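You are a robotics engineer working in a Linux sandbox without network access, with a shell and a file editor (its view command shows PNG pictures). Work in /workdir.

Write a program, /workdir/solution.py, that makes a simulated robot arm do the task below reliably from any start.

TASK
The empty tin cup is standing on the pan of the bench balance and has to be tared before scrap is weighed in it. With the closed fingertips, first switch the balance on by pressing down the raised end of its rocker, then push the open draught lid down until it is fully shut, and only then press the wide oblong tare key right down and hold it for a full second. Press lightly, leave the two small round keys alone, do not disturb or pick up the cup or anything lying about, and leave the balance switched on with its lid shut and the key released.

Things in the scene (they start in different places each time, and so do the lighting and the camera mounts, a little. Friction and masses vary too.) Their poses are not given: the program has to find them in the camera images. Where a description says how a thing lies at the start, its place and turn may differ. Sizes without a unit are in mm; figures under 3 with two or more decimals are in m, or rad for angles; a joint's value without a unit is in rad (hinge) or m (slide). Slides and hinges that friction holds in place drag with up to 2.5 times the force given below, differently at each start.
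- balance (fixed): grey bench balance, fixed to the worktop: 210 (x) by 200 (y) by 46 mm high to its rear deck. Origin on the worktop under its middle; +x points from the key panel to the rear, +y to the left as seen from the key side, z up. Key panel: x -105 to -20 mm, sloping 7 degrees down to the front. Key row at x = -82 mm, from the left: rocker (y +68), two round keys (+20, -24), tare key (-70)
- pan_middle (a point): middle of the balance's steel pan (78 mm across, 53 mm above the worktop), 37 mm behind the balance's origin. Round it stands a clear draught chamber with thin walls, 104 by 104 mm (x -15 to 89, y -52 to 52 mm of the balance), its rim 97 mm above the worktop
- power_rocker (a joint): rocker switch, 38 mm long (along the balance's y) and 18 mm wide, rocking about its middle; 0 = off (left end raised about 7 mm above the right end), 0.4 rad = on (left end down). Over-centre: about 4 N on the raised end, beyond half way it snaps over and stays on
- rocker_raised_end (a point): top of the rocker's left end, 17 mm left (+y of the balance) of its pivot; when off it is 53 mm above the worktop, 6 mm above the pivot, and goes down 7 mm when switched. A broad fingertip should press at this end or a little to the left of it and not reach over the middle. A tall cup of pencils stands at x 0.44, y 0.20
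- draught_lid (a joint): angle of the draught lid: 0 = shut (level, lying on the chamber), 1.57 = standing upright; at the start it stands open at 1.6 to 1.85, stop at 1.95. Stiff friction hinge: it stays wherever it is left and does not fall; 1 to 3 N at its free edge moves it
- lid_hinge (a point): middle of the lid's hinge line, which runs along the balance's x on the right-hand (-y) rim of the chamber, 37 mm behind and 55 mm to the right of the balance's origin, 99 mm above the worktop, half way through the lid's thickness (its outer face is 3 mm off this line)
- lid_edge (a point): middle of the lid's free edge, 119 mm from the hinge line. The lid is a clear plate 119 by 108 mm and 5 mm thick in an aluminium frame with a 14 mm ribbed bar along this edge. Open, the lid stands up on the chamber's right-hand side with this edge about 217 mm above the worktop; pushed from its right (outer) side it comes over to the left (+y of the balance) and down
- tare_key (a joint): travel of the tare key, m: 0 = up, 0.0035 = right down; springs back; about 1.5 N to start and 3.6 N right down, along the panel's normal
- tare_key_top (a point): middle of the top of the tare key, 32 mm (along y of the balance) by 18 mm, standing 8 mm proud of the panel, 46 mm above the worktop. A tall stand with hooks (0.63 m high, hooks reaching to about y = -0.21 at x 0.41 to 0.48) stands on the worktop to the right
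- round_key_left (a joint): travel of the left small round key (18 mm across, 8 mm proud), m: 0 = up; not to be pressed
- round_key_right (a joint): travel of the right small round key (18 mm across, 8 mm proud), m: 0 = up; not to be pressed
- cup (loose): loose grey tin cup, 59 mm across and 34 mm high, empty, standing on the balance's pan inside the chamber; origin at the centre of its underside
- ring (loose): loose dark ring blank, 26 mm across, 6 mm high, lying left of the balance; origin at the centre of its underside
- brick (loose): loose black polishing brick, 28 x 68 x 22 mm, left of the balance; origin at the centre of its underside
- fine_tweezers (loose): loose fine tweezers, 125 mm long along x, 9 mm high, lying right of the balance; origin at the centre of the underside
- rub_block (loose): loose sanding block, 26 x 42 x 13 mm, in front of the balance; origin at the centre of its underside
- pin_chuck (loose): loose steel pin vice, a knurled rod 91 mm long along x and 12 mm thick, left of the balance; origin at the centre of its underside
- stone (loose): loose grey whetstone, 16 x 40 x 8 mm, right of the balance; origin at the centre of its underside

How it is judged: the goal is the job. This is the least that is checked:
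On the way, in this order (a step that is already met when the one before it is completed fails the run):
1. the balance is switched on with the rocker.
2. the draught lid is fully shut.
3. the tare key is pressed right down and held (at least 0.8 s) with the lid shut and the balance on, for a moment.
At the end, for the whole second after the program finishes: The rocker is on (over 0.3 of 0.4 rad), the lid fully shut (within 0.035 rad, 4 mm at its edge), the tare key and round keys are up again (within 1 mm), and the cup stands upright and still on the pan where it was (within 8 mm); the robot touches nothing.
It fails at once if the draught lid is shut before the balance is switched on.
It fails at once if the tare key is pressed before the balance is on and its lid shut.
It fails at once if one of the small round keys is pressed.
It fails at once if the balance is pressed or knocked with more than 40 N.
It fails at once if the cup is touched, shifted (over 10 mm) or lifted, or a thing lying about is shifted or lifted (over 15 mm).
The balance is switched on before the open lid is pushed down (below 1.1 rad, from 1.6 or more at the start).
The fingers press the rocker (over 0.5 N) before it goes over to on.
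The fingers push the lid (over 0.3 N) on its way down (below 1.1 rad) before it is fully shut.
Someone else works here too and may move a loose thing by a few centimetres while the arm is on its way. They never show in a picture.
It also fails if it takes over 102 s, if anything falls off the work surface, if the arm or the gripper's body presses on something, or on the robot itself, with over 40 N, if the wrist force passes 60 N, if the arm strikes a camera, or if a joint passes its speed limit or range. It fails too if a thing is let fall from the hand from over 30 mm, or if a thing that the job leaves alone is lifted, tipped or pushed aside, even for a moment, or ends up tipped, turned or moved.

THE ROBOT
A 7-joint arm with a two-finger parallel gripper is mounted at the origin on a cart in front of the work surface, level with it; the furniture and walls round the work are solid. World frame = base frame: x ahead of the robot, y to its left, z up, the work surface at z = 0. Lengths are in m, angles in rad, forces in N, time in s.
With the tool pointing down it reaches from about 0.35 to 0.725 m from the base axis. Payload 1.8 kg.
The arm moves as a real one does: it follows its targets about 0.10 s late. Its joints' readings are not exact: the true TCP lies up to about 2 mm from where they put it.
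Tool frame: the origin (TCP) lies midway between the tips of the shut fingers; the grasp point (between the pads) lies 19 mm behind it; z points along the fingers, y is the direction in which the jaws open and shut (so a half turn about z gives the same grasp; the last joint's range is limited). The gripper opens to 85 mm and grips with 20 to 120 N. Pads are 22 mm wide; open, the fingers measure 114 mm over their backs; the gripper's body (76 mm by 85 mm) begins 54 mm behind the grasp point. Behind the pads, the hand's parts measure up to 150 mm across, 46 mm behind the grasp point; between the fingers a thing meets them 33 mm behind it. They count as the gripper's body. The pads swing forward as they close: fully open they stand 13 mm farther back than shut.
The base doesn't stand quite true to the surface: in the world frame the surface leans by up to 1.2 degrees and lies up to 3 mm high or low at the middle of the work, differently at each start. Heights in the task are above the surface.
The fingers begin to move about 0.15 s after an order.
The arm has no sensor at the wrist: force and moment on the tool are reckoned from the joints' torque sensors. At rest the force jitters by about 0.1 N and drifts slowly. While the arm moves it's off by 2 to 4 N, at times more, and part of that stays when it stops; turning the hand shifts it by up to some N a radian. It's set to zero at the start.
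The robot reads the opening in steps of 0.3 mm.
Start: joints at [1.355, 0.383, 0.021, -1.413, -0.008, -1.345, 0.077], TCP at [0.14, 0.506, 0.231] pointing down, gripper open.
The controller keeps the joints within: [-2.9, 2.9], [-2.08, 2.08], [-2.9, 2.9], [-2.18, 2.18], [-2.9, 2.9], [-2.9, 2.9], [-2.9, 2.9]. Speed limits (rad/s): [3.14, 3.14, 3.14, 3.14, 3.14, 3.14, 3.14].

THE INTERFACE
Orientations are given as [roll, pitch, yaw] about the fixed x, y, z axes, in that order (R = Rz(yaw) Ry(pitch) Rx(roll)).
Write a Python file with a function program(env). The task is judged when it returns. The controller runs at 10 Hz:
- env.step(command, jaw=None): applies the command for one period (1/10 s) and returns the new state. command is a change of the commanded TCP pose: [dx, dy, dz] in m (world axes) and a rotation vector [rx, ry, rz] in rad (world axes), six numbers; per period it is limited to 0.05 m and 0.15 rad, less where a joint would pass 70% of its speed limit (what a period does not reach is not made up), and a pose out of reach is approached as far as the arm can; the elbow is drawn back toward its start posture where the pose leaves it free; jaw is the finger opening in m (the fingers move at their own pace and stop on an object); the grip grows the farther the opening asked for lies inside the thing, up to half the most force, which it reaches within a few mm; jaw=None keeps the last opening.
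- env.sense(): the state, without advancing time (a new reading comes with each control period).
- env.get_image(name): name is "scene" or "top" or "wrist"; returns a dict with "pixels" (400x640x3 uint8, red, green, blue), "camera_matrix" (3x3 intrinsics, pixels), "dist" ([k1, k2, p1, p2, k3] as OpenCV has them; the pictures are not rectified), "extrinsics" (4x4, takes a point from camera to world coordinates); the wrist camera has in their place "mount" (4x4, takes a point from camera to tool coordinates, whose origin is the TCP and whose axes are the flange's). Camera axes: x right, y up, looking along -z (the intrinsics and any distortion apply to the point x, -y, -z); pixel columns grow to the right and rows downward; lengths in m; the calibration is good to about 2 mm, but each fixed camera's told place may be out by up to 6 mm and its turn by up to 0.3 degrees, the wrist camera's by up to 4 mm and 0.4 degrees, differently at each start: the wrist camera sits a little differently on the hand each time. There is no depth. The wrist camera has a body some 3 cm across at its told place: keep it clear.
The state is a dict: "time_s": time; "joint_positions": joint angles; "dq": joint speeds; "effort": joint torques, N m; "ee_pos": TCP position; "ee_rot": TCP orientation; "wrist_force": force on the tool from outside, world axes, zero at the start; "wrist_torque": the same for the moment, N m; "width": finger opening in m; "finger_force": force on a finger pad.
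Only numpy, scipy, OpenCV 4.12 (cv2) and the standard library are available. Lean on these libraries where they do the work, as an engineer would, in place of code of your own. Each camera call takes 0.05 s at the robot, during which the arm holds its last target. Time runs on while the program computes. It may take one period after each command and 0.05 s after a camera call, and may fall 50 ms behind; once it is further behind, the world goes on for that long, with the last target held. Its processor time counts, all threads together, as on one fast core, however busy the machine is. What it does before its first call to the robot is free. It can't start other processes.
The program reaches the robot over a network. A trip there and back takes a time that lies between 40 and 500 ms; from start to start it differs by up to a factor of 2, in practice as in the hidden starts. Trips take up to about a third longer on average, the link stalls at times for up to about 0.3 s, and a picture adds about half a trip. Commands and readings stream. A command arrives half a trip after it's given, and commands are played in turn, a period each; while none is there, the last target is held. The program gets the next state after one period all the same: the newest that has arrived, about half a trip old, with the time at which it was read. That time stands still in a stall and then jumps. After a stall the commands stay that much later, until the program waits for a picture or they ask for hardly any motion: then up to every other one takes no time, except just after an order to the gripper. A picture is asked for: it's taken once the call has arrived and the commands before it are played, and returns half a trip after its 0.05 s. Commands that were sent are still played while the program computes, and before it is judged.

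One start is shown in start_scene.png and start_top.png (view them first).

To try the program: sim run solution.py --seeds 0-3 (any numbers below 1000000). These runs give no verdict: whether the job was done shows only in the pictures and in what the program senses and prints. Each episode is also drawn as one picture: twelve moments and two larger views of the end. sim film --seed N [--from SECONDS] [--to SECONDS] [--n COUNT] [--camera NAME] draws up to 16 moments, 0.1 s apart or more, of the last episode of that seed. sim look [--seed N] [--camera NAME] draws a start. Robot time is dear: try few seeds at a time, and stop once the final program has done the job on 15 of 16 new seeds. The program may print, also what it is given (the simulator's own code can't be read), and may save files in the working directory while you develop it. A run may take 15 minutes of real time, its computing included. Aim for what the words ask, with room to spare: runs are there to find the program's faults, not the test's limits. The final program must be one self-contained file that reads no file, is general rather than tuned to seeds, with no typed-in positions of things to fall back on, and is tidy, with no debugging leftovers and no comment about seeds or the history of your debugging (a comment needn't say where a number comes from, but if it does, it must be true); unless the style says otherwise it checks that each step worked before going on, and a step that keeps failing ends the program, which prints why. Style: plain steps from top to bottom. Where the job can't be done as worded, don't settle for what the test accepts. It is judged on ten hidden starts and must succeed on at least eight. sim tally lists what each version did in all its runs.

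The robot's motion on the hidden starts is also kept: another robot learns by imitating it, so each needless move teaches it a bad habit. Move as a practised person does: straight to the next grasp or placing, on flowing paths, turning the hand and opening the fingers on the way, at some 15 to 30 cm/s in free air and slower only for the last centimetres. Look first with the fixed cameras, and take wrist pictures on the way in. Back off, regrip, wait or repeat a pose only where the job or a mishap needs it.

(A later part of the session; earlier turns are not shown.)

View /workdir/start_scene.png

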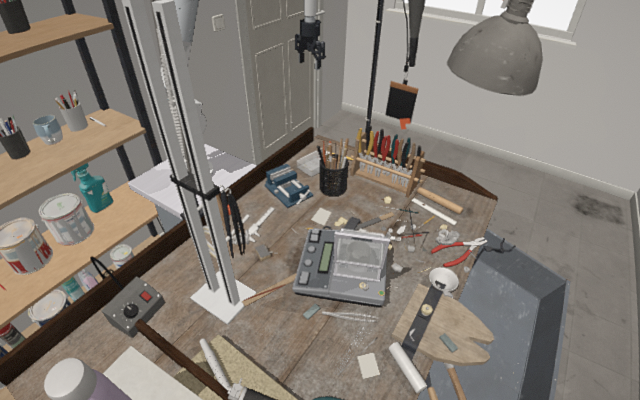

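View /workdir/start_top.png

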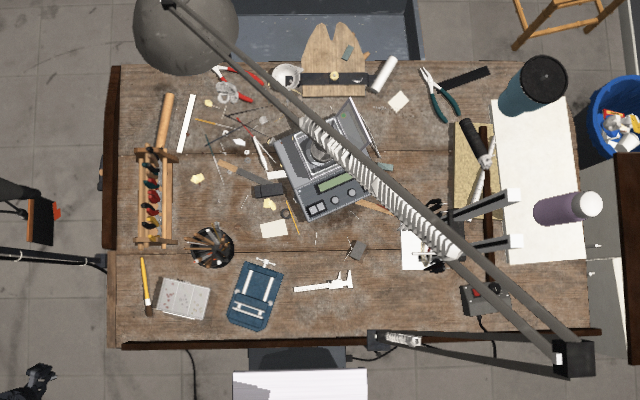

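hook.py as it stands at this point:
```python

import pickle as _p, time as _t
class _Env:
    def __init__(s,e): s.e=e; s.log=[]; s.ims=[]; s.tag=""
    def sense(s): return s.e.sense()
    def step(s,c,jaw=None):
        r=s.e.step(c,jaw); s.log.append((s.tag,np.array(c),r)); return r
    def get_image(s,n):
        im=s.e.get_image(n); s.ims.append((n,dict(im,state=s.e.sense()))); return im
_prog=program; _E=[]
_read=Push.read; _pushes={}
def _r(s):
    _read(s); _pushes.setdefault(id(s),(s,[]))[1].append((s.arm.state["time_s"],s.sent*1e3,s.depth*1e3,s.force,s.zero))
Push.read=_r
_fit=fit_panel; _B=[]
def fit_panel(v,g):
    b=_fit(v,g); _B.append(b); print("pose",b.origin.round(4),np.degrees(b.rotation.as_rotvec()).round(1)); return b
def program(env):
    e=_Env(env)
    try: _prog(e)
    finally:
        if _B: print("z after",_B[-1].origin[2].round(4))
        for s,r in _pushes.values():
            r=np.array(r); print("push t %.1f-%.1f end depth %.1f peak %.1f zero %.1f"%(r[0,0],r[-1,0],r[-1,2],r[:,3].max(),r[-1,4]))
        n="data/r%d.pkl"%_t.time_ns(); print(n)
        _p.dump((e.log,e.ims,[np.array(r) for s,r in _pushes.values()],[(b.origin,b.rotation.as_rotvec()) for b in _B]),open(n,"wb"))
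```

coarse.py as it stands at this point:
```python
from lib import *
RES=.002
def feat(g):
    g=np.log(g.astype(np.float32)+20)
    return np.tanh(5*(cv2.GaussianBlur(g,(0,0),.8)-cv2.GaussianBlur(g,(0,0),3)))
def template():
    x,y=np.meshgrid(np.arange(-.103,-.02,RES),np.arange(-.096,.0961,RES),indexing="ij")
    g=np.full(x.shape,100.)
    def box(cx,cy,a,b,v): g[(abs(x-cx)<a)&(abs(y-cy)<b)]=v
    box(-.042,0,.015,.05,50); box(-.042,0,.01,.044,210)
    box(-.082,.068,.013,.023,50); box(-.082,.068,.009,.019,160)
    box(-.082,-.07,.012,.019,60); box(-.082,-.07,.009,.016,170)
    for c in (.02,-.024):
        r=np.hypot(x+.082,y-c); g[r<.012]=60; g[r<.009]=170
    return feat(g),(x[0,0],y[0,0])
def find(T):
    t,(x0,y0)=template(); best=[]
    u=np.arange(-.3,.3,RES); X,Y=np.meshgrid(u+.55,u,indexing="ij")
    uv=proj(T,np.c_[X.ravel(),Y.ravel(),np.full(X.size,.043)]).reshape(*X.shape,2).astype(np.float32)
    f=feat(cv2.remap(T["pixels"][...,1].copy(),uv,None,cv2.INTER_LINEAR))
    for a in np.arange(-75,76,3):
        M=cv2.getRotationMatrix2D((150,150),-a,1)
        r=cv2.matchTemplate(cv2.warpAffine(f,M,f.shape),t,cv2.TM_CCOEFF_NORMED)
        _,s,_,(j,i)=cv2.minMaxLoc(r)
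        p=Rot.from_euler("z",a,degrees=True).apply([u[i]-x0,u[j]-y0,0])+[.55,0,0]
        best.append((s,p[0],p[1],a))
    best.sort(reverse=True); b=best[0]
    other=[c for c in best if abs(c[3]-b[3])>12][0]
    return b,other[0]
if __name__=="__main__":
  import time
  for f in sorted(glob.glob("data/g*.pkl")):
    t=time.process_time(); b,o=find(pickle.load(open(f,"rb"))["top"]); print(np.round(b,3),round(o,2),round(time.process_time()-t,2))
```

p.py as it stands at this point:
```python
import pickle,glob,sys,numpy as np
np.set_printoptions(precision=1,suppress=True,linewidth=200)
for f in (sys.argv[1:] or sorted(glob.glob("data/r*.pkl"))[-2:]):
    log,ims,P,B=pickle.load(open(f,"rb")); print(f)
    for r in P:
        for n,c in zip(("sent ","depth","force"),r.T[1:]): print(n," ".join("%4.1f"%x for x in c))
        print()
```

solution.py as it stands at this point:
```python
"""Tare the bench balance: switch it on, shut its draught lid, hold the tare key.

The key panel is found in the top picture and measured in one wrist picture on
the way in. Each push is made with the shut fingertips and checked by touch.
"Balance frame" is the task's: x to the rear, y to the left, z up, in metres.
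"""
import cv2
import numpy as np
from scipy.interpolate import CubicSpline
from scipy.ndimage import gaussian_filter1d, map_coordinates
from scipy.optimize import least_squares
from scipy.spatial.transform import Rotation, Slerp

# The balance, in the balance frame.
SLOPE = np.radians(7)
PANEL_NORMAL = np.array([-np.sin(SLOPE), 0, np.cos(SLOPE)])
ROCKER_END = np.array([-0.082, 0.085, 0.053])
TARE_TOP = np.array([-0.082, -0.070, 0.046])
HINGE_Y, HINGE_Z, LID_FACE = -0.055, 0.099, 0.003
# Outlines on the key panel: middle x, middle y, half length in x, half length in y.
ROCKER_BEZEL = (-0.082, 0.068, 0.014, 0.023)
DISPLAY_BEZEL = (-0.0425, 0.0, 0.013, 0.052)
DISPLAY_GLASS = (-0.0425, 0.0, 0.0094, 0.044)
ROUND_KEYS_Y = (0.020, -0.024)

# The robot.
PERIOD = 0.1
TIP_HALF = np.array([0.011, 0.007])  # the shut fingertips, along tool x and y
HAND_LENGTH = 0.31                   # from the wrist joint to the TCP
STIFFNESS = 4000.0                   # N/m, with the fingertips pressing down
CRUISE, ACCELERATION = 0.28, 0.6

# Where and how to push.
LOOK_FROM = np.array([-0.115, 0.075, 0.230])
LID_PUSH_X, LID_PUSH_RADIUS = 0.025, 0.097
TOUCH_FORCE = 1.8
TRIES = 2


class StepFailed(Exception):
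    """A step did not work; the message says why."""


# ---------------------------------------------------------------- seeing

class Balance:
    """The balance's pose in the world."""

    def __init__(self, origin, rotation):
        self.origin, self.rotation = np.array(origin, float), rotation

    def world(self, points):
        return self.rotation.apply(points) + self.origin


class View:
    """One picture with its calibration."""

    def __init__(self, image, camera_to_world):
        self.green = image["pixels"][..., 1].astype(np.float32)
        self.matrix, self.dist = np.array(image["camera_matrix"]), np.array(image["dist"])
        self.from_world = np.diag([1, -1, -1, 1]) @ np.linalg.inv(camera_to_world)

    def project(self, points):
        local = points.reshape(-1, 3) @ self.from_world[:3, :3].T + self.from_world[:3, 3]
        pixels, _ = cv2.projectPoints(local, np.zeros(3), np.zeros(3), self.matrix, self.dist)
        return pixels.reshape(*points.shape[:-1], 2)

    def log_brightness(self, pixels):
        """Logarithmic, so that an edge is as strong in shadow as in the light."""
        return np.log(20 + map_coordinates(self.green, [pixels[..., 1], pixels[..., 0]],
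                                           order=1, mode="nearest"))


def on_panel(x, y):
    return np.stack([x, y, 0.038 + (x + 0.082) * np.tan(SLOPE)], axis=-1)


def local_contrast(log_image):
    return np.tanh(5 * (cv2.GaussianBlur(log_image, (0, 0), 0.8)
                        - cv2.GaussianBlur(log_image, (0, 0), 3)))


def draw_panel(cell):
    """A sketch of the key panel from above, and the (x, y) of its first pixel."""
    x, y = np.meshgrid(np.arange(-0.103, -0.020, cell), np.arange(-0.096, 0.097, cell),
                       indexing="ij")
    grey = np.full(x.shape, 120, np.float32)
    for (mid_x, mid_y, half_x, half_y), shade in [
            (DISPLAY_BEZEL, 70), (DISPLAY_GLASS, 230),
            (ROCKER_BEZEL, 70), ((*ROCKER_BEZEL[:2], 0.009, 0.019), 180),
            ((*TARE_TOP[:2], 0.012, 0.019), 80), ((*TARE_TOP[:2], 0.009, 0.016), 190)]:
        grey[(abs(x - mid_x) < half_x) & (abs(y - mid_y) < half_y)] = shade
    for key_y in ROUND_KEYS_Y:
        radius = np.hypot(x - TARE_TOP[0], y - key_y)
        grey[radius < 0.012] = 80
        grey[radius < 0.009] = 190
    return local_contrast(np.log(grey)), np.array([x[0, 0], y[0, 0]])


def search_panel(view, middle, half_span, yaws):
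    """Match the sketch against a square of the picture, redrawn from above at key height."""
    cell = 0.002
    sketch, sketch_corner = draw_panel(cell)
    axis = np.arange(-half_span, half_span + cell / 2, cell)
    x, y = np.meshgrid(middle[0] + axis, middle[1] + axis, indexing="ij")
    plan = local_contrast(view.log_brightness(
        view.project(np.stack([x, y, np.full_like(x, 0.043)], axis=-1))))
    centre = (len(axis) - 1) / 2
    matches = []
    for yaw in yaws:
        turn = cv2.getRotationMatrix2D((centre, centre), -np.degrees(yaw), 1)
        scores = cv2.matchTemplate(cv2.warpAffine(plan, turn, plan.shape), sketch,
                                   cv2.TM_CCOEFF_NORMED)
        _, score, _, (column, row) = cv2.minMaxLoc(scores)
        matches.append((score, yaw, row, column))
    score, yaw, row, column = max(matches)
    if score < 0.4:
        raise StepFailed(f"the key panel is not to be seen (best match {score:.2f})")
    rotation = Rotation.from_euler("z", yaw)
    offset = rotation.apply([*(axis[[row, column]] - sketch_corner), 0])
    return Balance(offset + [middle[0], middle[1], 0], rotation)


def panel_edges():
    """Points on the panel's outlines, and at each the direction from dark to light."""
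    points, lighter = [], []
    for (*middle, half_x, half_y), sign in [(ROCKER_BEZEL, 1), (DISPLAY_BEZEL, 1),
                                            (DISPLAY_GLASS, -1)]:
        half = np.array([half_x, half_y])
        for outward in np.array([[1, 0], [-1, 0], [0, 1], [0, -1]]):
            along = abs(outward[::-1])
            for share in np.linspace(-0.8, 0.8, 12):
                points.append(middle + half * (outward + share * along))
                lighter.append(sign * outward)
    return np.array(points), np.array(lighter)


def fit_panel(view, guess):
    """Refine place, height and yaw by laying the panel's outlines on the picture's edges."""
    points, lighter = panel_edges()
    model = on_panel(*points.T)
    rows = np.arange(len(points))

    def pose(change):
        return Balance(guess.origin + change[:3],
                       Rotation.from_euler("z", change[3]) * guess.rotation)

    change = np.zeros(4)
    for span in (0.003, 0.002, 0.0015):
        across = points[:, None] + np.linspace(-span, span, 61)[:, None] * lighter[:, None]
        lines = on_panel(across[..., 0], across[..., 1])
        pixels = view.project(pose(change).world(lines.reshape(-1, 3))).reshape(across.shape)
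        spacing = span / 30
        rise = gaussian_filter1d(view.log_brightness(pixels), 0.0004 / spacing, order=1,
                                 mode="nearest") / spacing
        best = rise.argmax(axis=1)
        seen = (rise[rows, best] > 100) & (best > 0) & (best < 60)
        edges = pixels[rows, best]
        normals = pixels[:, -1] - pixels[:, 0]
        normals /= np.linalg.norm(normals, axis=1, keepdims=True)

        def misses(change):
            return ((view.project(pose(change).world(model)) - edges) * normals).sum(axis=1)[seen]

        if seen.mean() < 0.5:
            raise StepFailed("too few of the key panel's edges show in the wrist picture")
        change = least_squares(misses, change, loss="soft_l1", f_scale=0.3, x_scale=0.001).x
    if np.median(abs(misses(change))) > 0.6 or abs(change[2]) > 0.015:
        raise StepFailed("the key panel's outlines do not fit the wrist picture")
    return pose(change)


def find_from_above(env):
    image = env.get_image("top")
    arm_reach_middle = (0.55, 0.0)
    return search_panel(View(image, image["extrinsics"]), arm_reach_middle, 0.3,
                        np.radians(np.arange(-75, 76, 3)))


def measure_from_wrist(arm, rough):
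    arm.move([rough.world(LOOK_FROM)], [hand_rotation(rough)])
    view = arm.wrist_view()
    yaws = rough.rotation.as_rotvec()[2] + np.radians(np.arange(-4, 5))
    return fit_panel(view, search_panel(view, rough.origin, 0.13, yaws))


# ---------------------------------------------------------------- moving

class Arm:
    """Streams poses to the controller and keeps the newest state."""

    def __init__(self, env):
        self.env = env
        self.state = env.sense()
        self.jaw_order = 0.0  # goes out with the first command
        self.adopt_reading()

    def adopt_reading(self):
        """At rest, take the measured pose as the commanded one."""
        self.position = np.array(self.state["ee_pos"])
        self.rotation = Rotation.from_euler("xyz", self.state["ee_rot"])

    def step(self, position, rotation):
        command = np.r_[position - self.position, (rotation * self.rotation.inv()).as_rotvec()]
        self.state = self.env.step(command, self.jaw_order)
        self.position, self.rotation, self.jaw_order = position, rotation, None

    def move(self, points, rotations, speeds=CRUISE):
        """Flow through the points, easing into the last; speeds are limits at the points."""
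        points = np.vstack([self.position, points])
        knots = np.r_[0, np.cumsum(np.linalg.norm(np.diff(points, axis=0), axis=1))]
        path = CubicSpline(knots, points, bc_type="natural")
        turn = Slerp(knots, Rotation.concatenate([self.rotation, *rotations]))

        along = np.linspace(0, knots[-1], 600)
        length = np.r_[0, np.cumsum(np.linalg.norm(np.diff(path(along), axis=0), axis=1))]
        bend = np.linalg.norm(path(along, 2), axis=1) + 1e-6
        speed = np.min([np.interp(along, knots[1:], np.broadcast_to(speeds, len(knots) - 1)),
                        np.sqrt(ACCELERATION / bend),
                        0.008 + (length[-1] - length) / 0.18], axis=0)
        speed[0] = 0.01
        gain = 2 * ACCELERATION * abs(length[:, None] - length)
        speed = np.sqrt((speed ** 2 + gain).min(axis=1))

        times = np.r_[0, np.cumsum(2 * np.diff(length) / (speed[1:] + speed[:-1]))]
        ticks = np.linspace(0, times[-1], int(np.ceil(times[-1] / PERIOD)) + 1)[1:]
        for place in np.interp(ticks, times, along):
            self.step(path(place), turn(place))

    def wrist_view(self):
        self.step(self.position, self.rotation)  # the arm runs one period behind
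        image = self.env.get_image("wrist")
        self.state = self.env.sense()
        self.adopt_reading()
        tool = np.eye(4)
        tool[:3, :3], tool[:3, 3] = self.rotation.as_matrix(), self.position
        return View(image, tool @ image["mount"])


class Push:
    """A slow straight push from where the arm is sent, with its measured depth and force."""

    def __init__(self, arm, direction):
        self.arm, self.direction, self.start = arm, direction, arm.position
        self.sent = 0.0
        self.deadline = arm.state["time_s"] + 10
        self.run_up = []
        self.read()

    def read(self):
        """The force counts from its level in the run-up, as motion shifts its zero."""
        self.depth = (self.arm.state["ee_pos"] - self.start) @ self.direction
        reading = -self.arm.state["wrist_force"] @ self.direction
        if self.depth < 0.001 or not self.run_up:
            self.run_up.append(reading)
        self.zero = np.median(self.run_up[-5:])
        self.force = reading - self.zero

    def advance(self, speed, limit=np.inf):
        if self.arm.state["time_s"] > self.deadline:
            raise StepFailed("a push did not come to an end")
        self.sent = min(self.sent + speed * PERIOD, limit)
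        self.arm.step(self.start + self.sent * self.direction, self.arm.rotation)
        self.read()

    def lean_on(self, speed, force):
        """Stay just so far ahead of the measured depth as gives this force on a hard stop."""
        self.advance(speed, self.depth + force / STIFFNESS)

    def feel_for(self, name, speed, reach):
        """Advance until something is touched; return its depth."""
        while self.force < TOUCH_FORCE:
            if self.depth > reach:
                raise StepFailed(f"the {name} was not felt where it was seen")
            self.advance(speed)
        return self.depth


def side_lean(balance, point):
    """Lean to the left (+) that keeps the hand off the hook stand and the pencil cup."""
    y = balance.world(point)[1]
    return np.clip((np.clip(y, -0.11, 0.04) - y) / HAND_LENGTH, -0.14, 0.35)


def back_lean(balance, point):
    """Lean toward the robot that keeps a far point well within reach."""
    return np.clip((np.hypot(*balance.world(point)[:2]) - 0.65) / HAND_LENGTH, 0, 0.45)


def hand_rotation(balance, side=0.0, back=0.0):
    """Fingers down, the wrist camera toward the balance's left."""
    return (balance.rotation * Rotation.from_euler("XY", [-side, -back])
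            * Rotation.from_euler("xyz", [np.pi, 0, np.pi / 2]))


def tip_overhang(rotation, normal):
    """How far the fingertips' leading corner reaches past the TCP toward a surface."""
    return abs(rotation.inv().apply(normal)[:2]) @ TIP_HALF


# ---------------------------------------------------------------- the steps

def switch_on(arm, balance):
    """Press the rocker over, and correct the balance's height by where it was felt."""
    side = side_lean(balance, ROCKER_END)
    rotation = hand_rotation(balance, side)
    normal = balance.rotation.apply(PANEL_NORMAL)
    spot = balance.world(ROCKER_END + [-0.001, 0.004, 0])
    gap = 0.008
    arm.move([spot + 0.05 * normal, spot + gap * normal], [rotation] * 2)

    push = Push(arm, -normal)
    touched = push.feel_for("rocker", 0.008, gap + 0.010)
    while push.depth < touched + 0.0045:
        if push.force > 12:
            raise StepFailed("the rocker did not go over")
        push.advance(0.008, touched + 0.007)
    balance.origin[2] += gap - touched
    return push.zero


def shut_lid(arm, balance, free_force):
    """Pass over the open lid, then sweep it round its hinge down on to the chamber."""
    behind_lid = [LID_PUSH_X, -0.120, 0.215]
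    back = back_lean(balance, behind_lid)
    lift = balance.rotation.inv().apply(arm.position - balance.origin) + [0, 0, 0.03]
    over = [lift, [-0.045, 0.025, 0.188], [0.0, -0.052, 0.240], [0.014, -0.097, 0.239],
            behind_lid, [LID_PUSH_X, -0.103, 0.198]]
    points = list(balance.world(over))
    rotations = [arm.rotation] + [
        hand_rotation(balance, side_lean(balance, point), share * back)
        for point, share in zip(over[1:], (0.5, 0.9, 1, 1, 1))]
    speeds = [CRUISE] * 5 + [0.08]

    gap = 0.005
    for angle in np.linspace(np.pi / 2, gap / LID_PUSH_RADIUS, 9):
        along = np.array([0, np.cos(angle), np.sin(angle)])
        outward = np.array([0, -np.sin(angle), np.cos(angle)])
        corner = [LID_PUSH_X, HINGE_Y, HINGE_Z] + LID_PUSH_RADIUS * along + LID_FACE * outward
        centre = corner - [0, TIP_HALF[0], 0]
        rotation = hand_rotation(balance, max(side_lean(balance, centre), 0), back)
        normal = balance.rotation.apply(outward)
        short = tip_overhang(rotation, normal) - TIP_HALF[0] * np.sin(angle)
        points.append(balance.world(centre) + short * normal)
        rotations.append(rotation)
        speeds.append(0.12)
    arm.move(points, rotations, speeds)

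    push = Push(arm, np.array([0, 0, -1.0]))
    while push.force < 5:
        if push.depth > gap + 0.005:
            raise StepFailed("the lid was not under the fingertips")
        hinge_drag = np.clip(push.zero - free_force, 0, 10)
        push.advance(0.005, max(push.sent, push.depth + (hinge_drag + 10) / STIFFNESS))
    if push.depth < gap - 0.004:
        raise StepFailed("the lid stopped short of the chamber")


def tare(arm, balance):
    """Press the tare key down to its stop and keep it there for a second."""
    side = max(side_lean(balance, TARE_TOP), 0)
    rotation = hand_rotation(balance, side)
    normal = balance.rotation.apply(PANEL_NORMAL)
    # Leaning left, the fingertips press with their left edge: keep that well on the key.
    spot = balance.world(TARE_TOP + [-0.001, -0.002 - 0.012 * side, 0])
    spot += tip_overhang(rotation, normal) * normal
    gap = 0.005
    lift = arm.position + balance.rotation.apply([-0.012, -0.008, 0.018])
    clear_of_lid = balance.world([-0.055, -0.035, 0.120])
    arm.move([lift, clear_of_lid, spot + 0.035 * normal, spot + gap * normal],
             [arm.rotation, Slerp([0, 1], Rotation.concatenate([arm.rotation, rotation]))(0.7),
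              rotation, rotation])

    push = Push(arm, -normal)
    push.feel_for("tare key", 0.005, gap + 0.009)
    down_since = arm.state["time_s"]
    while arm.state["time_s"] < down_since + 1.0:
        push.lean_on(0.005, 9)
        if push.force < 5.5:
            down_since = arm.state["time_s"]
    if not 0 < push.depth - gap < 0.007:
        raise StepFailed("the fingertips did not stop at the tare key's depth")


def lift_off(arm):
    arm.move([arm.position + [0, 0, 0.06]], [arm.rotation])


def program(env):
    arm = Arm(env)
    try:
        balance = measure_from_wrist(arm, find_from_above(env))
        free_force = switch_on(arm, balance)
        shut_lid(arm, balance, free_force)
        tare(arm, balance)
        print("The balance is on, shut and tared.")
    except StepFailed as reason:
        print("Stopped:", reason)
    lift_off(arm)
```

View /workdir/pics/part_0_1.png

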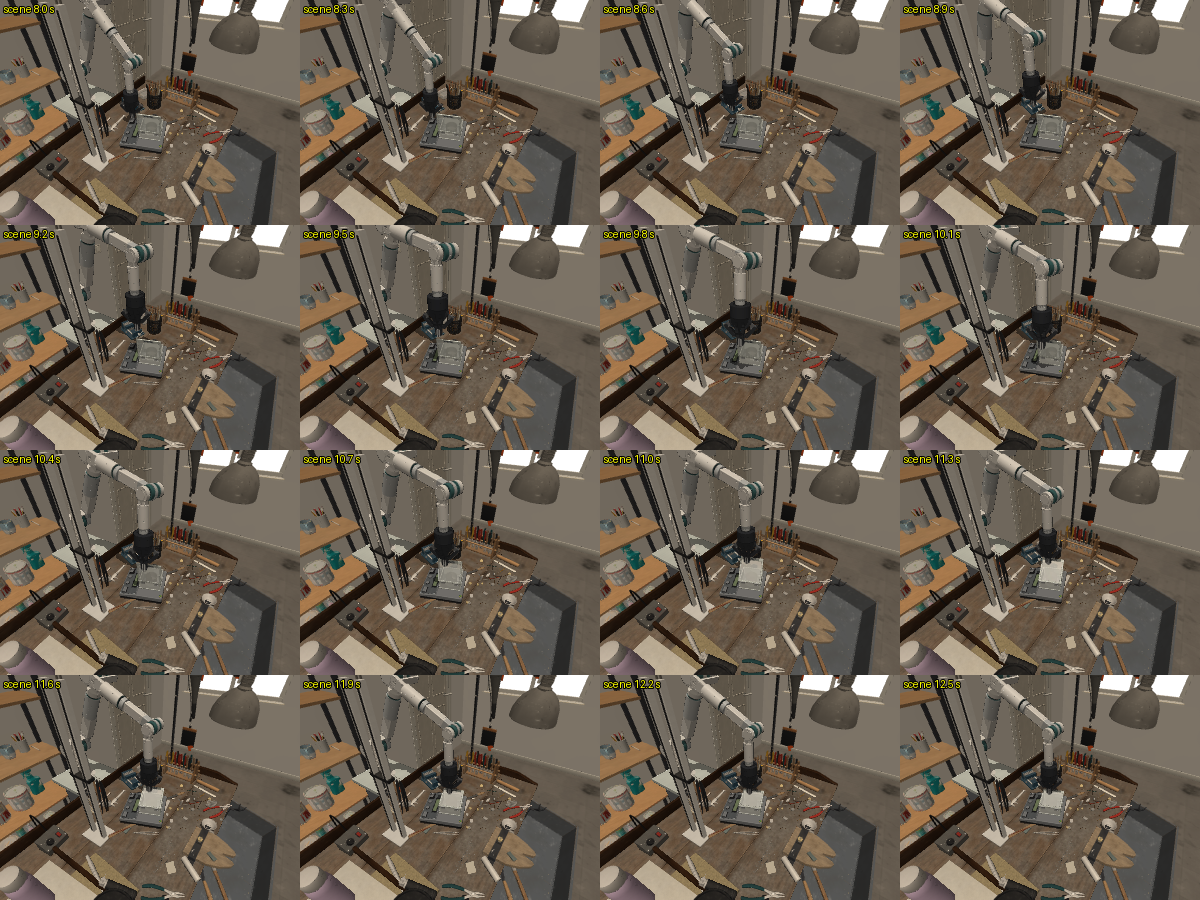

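```bash
cd /workdir; python3 - <<'E'
s=open('solution.py').read()
a=s.index('class Push:'); b=s.index('def side_lean')
s=s[:a]+'''def press_to_stop(arm, direction, speed, reach):
    """Push straight on until the fingertips stand on a hard stop.

    The readings are late, so the target never runs far ahead of the measured depth: that
    bounds the force. Returns the depths and forces on the way, both along the direction.
    """
    start, sent, lead = arm.position, 0.0, FREE_LEAD
    times, depths, readings = [], [], []
    while True:
        times.append(arm.state["time_s"])
        depths.append((arm.state["ee_pos"] - start) @ direction)
        readings.append(-arm.state["wrist_force"] @ direction)
        # Motion shifts the force's zero, so it is taken from the end of the run-up.
        if depths[-1] < 0.001 or len(times) == 1:
            zero = np.median(readings[-5:])
        force = readings[-1] - zero
        standing = depths[-1] - np.interp(times[-1] - 0.2, times, depths) < 0.0004
        if force > STOP_FORCE and standing:
            return np.array(depths), np.array(readings) - zero
        if depths[-1] > reach or times[-1] > times[0] + 8:
            raise StepFailed("the fingertips met no stop where it should be")
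        if force > TOUCH_FORCE:
            lead = TOUCH_LEAD
        room = max(depths[-1], 0) + lead - sent
        sent += np.clip(room, CREEP * PERIOD, speed * PERIOD)
        arm.step(start + sent * direction, arm.rotation)


def gave_way(depths, forces, least_travel):
    """The depth of most resistance ahead of the stop, which shows that something moved."""
    ahead = (depths < depths[-1] - least_travel) & (depths > depths[-1] - 0.008)
    if forces[ahead].max(initial=0) < TOUCH_FORCE:
        raise StepFailed("nothing gave way under the fingertips")
    return depths[ahead][forces[ahead].argmax()]


'''+s[b:]
a=s.index('def switch_on')
s=s[:a]+'''def switch_on(arm, balance):
    """Press the rocker over, and correct the balance's height by where it was felt."""
    side = side_lean(balance, ROCKER_END)
    rotation = hand_rotation(balance, side)
    normal = balance.rotation.apply(PANEL_NORMAL)
    # A little left of the raised end, so that the fingertips stay off the rocker's middle.
    spot = balance.world(ROCKER_END + [-0.001, 0.004 - 0.012 * side, 0])
    gap = 0.008
    arm.move([spot + 0.05 * normal, spot + gap * normal], [rotation] * 2)

    depths, forces = press_to_stop(arm, -normal, 0.008, gap + 0.014)
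    balance.origin[2] += gap - gave_way(depths, forces, 0.002)


def shut_lid(arm, balance):
    """Pass over the open lid, then sweep it round its hinge down on to the chamber."""
    behind_lid = [LID_PUSH_X, -0.120, 0.215]
    back = back_lean(balance, behind_lid)
    over = [[0.0, -0.052, 0.240], [0.014, -0.097, 0.239], behind_lid, [LID_PUSH_X, -0.103, 0.198]]
    points = list(balance.world(over))
    rotations = [hand_rotation(balance, side_lean(balance, point), back) for point in over]
    if arm.position[2] < 0.1:  # coming from the rocker: rise in front of the chamber
        points = [arm.position + [0, 0, 0.03], balance.world([-0.045, 0.025, 0.188]), *points]
        rotations = [arm.rotation, between(arm.rotation, rotations[0], 0.6), *rotations]
    speeds = [CRUISE] * (len(points) - 1) + [0.08]

    gap = 0.004
    for angle in np.linspace(np.pi / 2, gap / LID_PUSH_RADIUS, 9):
        along = np.array([0, np.cos(angle), np.sin(angle)])
        outward = np.array([0, -np.sin(angle), np.cos(angle)])
        # The fingertips' left edge runs on the lid's outer face.
        edge = [LID_PUSH_X, HINGE_Y, HINGE_Z] + LID_PUSH_RADIUS * along + LID_FACE * outward
        middle = edge - [0, TIP_HALF[0], 0]
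        rotation = hand_rotation(balance, max(side_lean(balance, middle), 0), back)
        normal = balance.rotation.apply(outward)
        for_lean = tip_overhang(rotation, normal) - tip_overhang(hand_rotation(balance), normal)
        points.append(balance.world(middle) + for_lean * normal)
        rotations.append(rotation)
        speeds.append(0.14)
    arm.move(points, rotations, speeds)

    depths, _ = press_to_stop(arm, np.array([0, 0, -1.0]), 0.004, gap + 0.006)
    if depths[-1] < gap - 0.004:
        raise StepFailed("the lid stopped short of the chamber")


def tare(arm, balance):
    """Press the tare key down to its stop and keep it there for a second."""
    side = max(side_lean(balance, TARE_TOP), 0)
    rotation = hand_rotation(balance, side)
    normal = balance.rotation.apply(PANEL_NORMAL)
    # Leaning left, the fingertips press with their left edge: keep that well on the key.
    spot = balance.world(TARE_TOP + [-0.001, -0.001 - 0.012 * side, 0])
    spot += tip_overhang(rotation, normal) * normal
    gap = 0.005
    points, rotations = [spot + 0.035 * normal, spot + gap * normal], [rotation] * 2
    if arm.position[2] < 0.15:  # coming from the lid: arc over its front edge
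        points = [arm.position + balance.rotation.apply([-0.010, -0.007, 0.018]),
                  balance.world([-0.055, -0.035, 0.120]), *points]
        rotations = [arm.rotation, between(arm.rotation, rotation, 0.7), *rotations]
    arm.move(points, rotations)

    depths, forces = press_to_stop(arm, -normal, 0.006, gap + 0.011)
    gave_way(depths, forces, 0.001)
    down = arm.state
    while arm.state["time_s"] < down["time_s"] + HOLD_TIME:
        arm.step(arm.position, arm.rotation)
        if (down["wrist_force"] - arm.state["wrist_force"]) @ normal > 2.5:
            raise StepFailed("the key did not stay right down")


def lift_off(arm):
    arm.move([arm.position + [0, 0, 0.06]], [arm.rotation])


def carry_out(name, step, arm, balance):
    """Do a step; if it goes wrong, look again and try once more. Returns the pose used."""
    try:
        step(arm, balance)
    except StepFailed as reason:
        print(f"{name}: {reason}; looking again.")
        lift_off(arm)
        balance = measure_from_wrist(arm, balance)
        try:
            step(arm, balance)
        except StepFailed as reason:
            lift_off(arm)
            raise StepFailed(f"{name} failed twice: {reason}") from None
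    return balance


def program(env):
    arm = Arm(env)
    try:
        balance = measure_from_wrist(arm, find_from_above(env))
        balance = carry_out("Switching on", switch_on, arm, balance)
        balance = carry_out("Shutting the lid", shut_lid, arm, balance)
        carry_out("Taring", tare, arm, balance)
        lift_off(arm)
        print("The balance is on, shut and tared.")
    except StepFailed as reason:
        print("Stopped:", reason)
'''
s=s.replace('''STIFFNESS = 4000.0                   # N/m, with the fingertips pressing down
CRUISE, ACCELERATION = 0.28, 0.6
''','''CRUISE, CREEP = 0.28, 0.001          # m/s
ACCELERATION = 0.6
''').replace('''TOUCH_FORCE = 1.8
TRIES = 2
''','''TOUCH_FORCE, STOP_FORCE = 1.6, 6.0
# How far the target may run ahead before and after a touch; the arm yields about 1 mm to 4 N.
FREE_LEAD, TOUCH_LEAD = 0.0055, 0.0018
HOLD_TIME = 1.0
''').replace('''def tip_overhang''','''def between(first, second, share):
    return Slerp([0, 1], Rotation.concatenate([first, second]))(share)


def tip_overhang''').replace('''    arm.move([rough.world(LOOK_FROM)], [hand_rotation(rough)])
    view = arm.wrist_view()
    yaws = rough.rotation.as_rotvec()[2] + np.radians(np.arange(-4, 5))
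    return fit_panel(view, search_panel(view, rough.origin, 0.13, yaws))
''','''    """Go to the viewpoint above the rocker and measure the panel; a bad picture is retaken."""
    arm.move([rough.world(LOOK_FROM)], [hand_rotation(rough)])
    yaws = rough.rotation.as_rotvec()[2] + np.radians(np.arange(-4, 5))
    for last_try in (False, True):
        view = arm.wrist_view()
        try:
            return fit_panel(view, search_panel(view, rough.origin, 0.15, yaws))
        except StepFailed:
            if last_try:
                raise
        arm.move([arm.position + rough.rotation.apply([-0.02, -0.04, 0])], [arm.rotation])
''')
open('solution.py','w').write(s)
h=open('hook.py').read()
a=h.index('_read='); b=h.index('_fit=')
h=h[:a]+'''_press=press_to_stop; _P=[]
def press_to_stop(arm,d,v,reach):
    t=arm.state["time_s"]; r=_press(arm,d,v,reach); _P.append(np.c_[r[0],r[0]*0,r[0]*1e3,r[1]])
    print("press t %.1f-%.1f stop %.1f force %.1f"%(t,arm.state["time_s"],r[0][-1]*1e3,r[1][-1])); return r
_gw=gave_way
def gave_way(d,f,l):
    x=_gw(d,f,l); print("  gave way at %.1f, %.1f N"%(x*1e3,f[d==x][0])); return x
'''+h[b:]
a=h.index('        for s,r in _pushes'); b=h.index('        n="data')
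h=h[:a]+h[b:]
h=h.replace("[np.array(r) for s,r in _pushes.values()]","_P")
open('hook.py','w').write(h)
E
sed -i 's/("sent ","depth","force"),r.T\[1:\]/("depth","force"),r.T[2:]/' p.py
cat solution.py hook.py > dev.py
# which seeds are the extreme placements? (from the pictures already taken)
python3 - <<'E'
from coarse import *
import os
for f in sorted(glob.glob("data/g*.pkl")):
    d=pickle.load(open(f,"rb")); print(f[-12:],np.round(find(d["top"])[0][1:],3))
E
sim run dev.py --seeds 11-14
```

```text
83721735.pkl [  0.601  -0.023 -12.   ]
60024246.pkl [ 0.615 -0.048  9.   ]
17026481.pkl [ 0.539 -0.062 21.   ]
90895561.pkl [  0.569  -0.052 -27.   ]
18939743.pkl [ 0.569 -0.035  3.   ]
57438934.pkl [  0.557  -0.035 -21.   ]
34080304.pkl [ 0.582 -0.062 -3.   ]
07896290.pkl [ 0.605 -0.054 15.   ]
84032640.pkl [ 0.61   0.053 21.   ]
42426245.pkl [ 5.82e-01  1.60e-02 -2.40e+01]
40584203.pkl [ 0.575 -0.095 12.   ]
24283907.pkl [ 0.631 -0.11  -3.   ]
81739293.pkl [0.615 0.043 9.   ]
63776381.pkl [ 0.665 -0.056  0.   ]
06916595.pkl [ 0.628 -0.151 12.   ]
91127295.pkl [  0.569  -0.044 -42.   ]
19522986.pkl [ 0.545 -0.06   0.   ]
59896158.pkl [ 0.623 -0.05   0.   ]
92507522.pkl [ 0.539 -0.023 -6.   ]
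02603102.pkl [ 0.599 -0.056 -9.   ]
seed 11: ran (29.17 s, 0.19 s of it while the program computed)
  peaks (forces smoothed over 0.04 s; joint_speed as a share of its limit): {'wrist_N': 12.07, 'joint_speed': 0.28}
  printed:
    pose [ 6.400e-01 -1.161e-01  3.000e-04] [ 0.   0.  -4.1]
    press t 5.6-8.7 stop 14.8 force 6.6
      gave way at 9.6, 3.9 N
    press t 12.4-14.2 stop 3.2 force 6.6
    press t 15.8-18.0 stop 8.6 force 6.5
    Taring: nothing gave way under the fingertips; looking again.
    pose [ 6.399e-01 -1.146e-01  6.000e-04] [ 0.   0.  -3.9]
    press t 22.7-25.5 stop 10.5 force 6.5
      gave way at 8.8, 2.2 N
    The balance is on, shut and tared.
    z after 0.0006
    data/r1799218013534382588.pkl
seed 12: ran (22.15 s, 0.2 s of it while the program computed)
  peaks (forces smoothed over 0.04 s; joint_speed as a share of its limit): {'wrist_N': 10.27, 'joint_speed': 0.28}
  printed:
    pose [0.6128 0.0379 0.0069] [0.  0.  8.3]
    press t 5.4-9.4 stop 20.1 force 7.2
      gave way at 13.3, 5.4 N
    press t 13.1-14.8 stop 3.0 force 6.7
    press t 16.4-18.5 stop 7.8 force 7.0
      gave way at 6.8, 2.4 N
    The balance is on, shut and tared.
    z after 0.0016
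    data/r1799217991578186612.pkl
seed 13: ran (23.34 s, 0.24 s of it while the program computed)
  peaks (forces smoothed over 0.04 s; joint_speed as a share of its limit): {'wrist_N': 15.18, 'joint_speed': 0.26}
  printed:
    pose [ 0.6622 -0.0597  0.0024] [ 0.   0.  -1.5]
    press t 5.7-9.0 stop 15.6 force 6.7
      gave way at 9.6, 4.2 N
    press t 12.7-15.4 stop 5.6 force 6.4
    press t 17.0-19.6 stop 9.5 force 7.5
      gave way at 8.4, 2.9 N
    The balance is on, shut and tared.
    z after 0.0008
    data/r1799217996141582181.pkl
seed 14: ran (24.4 s, 0.24 s of it while the program computed)
  peaks (forces smoothed over 0.04 s; joint_speed as a share of its limit): {'wrist_N': 15.41, 'joint_speed': 0.31}
  printed:
    pose [ 0.629  -0.1586  0.0064] [ 0.   0.  11.6]
    press t 6.5-11.2 stop 18.9 force 6.1
      gave way at 13.8, 4.6 N
    press t 14.8-16.7 stop 2.6 force 6.1
    press t 18.3-20.6 stop 7.6 force 7.5
      gave way at 6.6, 3.2 N
    The balance is on, shut and tared.
    z after 0.0006
    data/r1799217999582259029.pkl
seed 11 drawn, picture: /workdir/pics/film_28_11.png
seed 12 drawn, picture: /workdir/pics/film_28_12.png
seed 13 drawn, picture: /workdir/pics/film_28_13.png
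seed 14 drawn, picture: /workdir/pics/film_28_14.png
4 run
```

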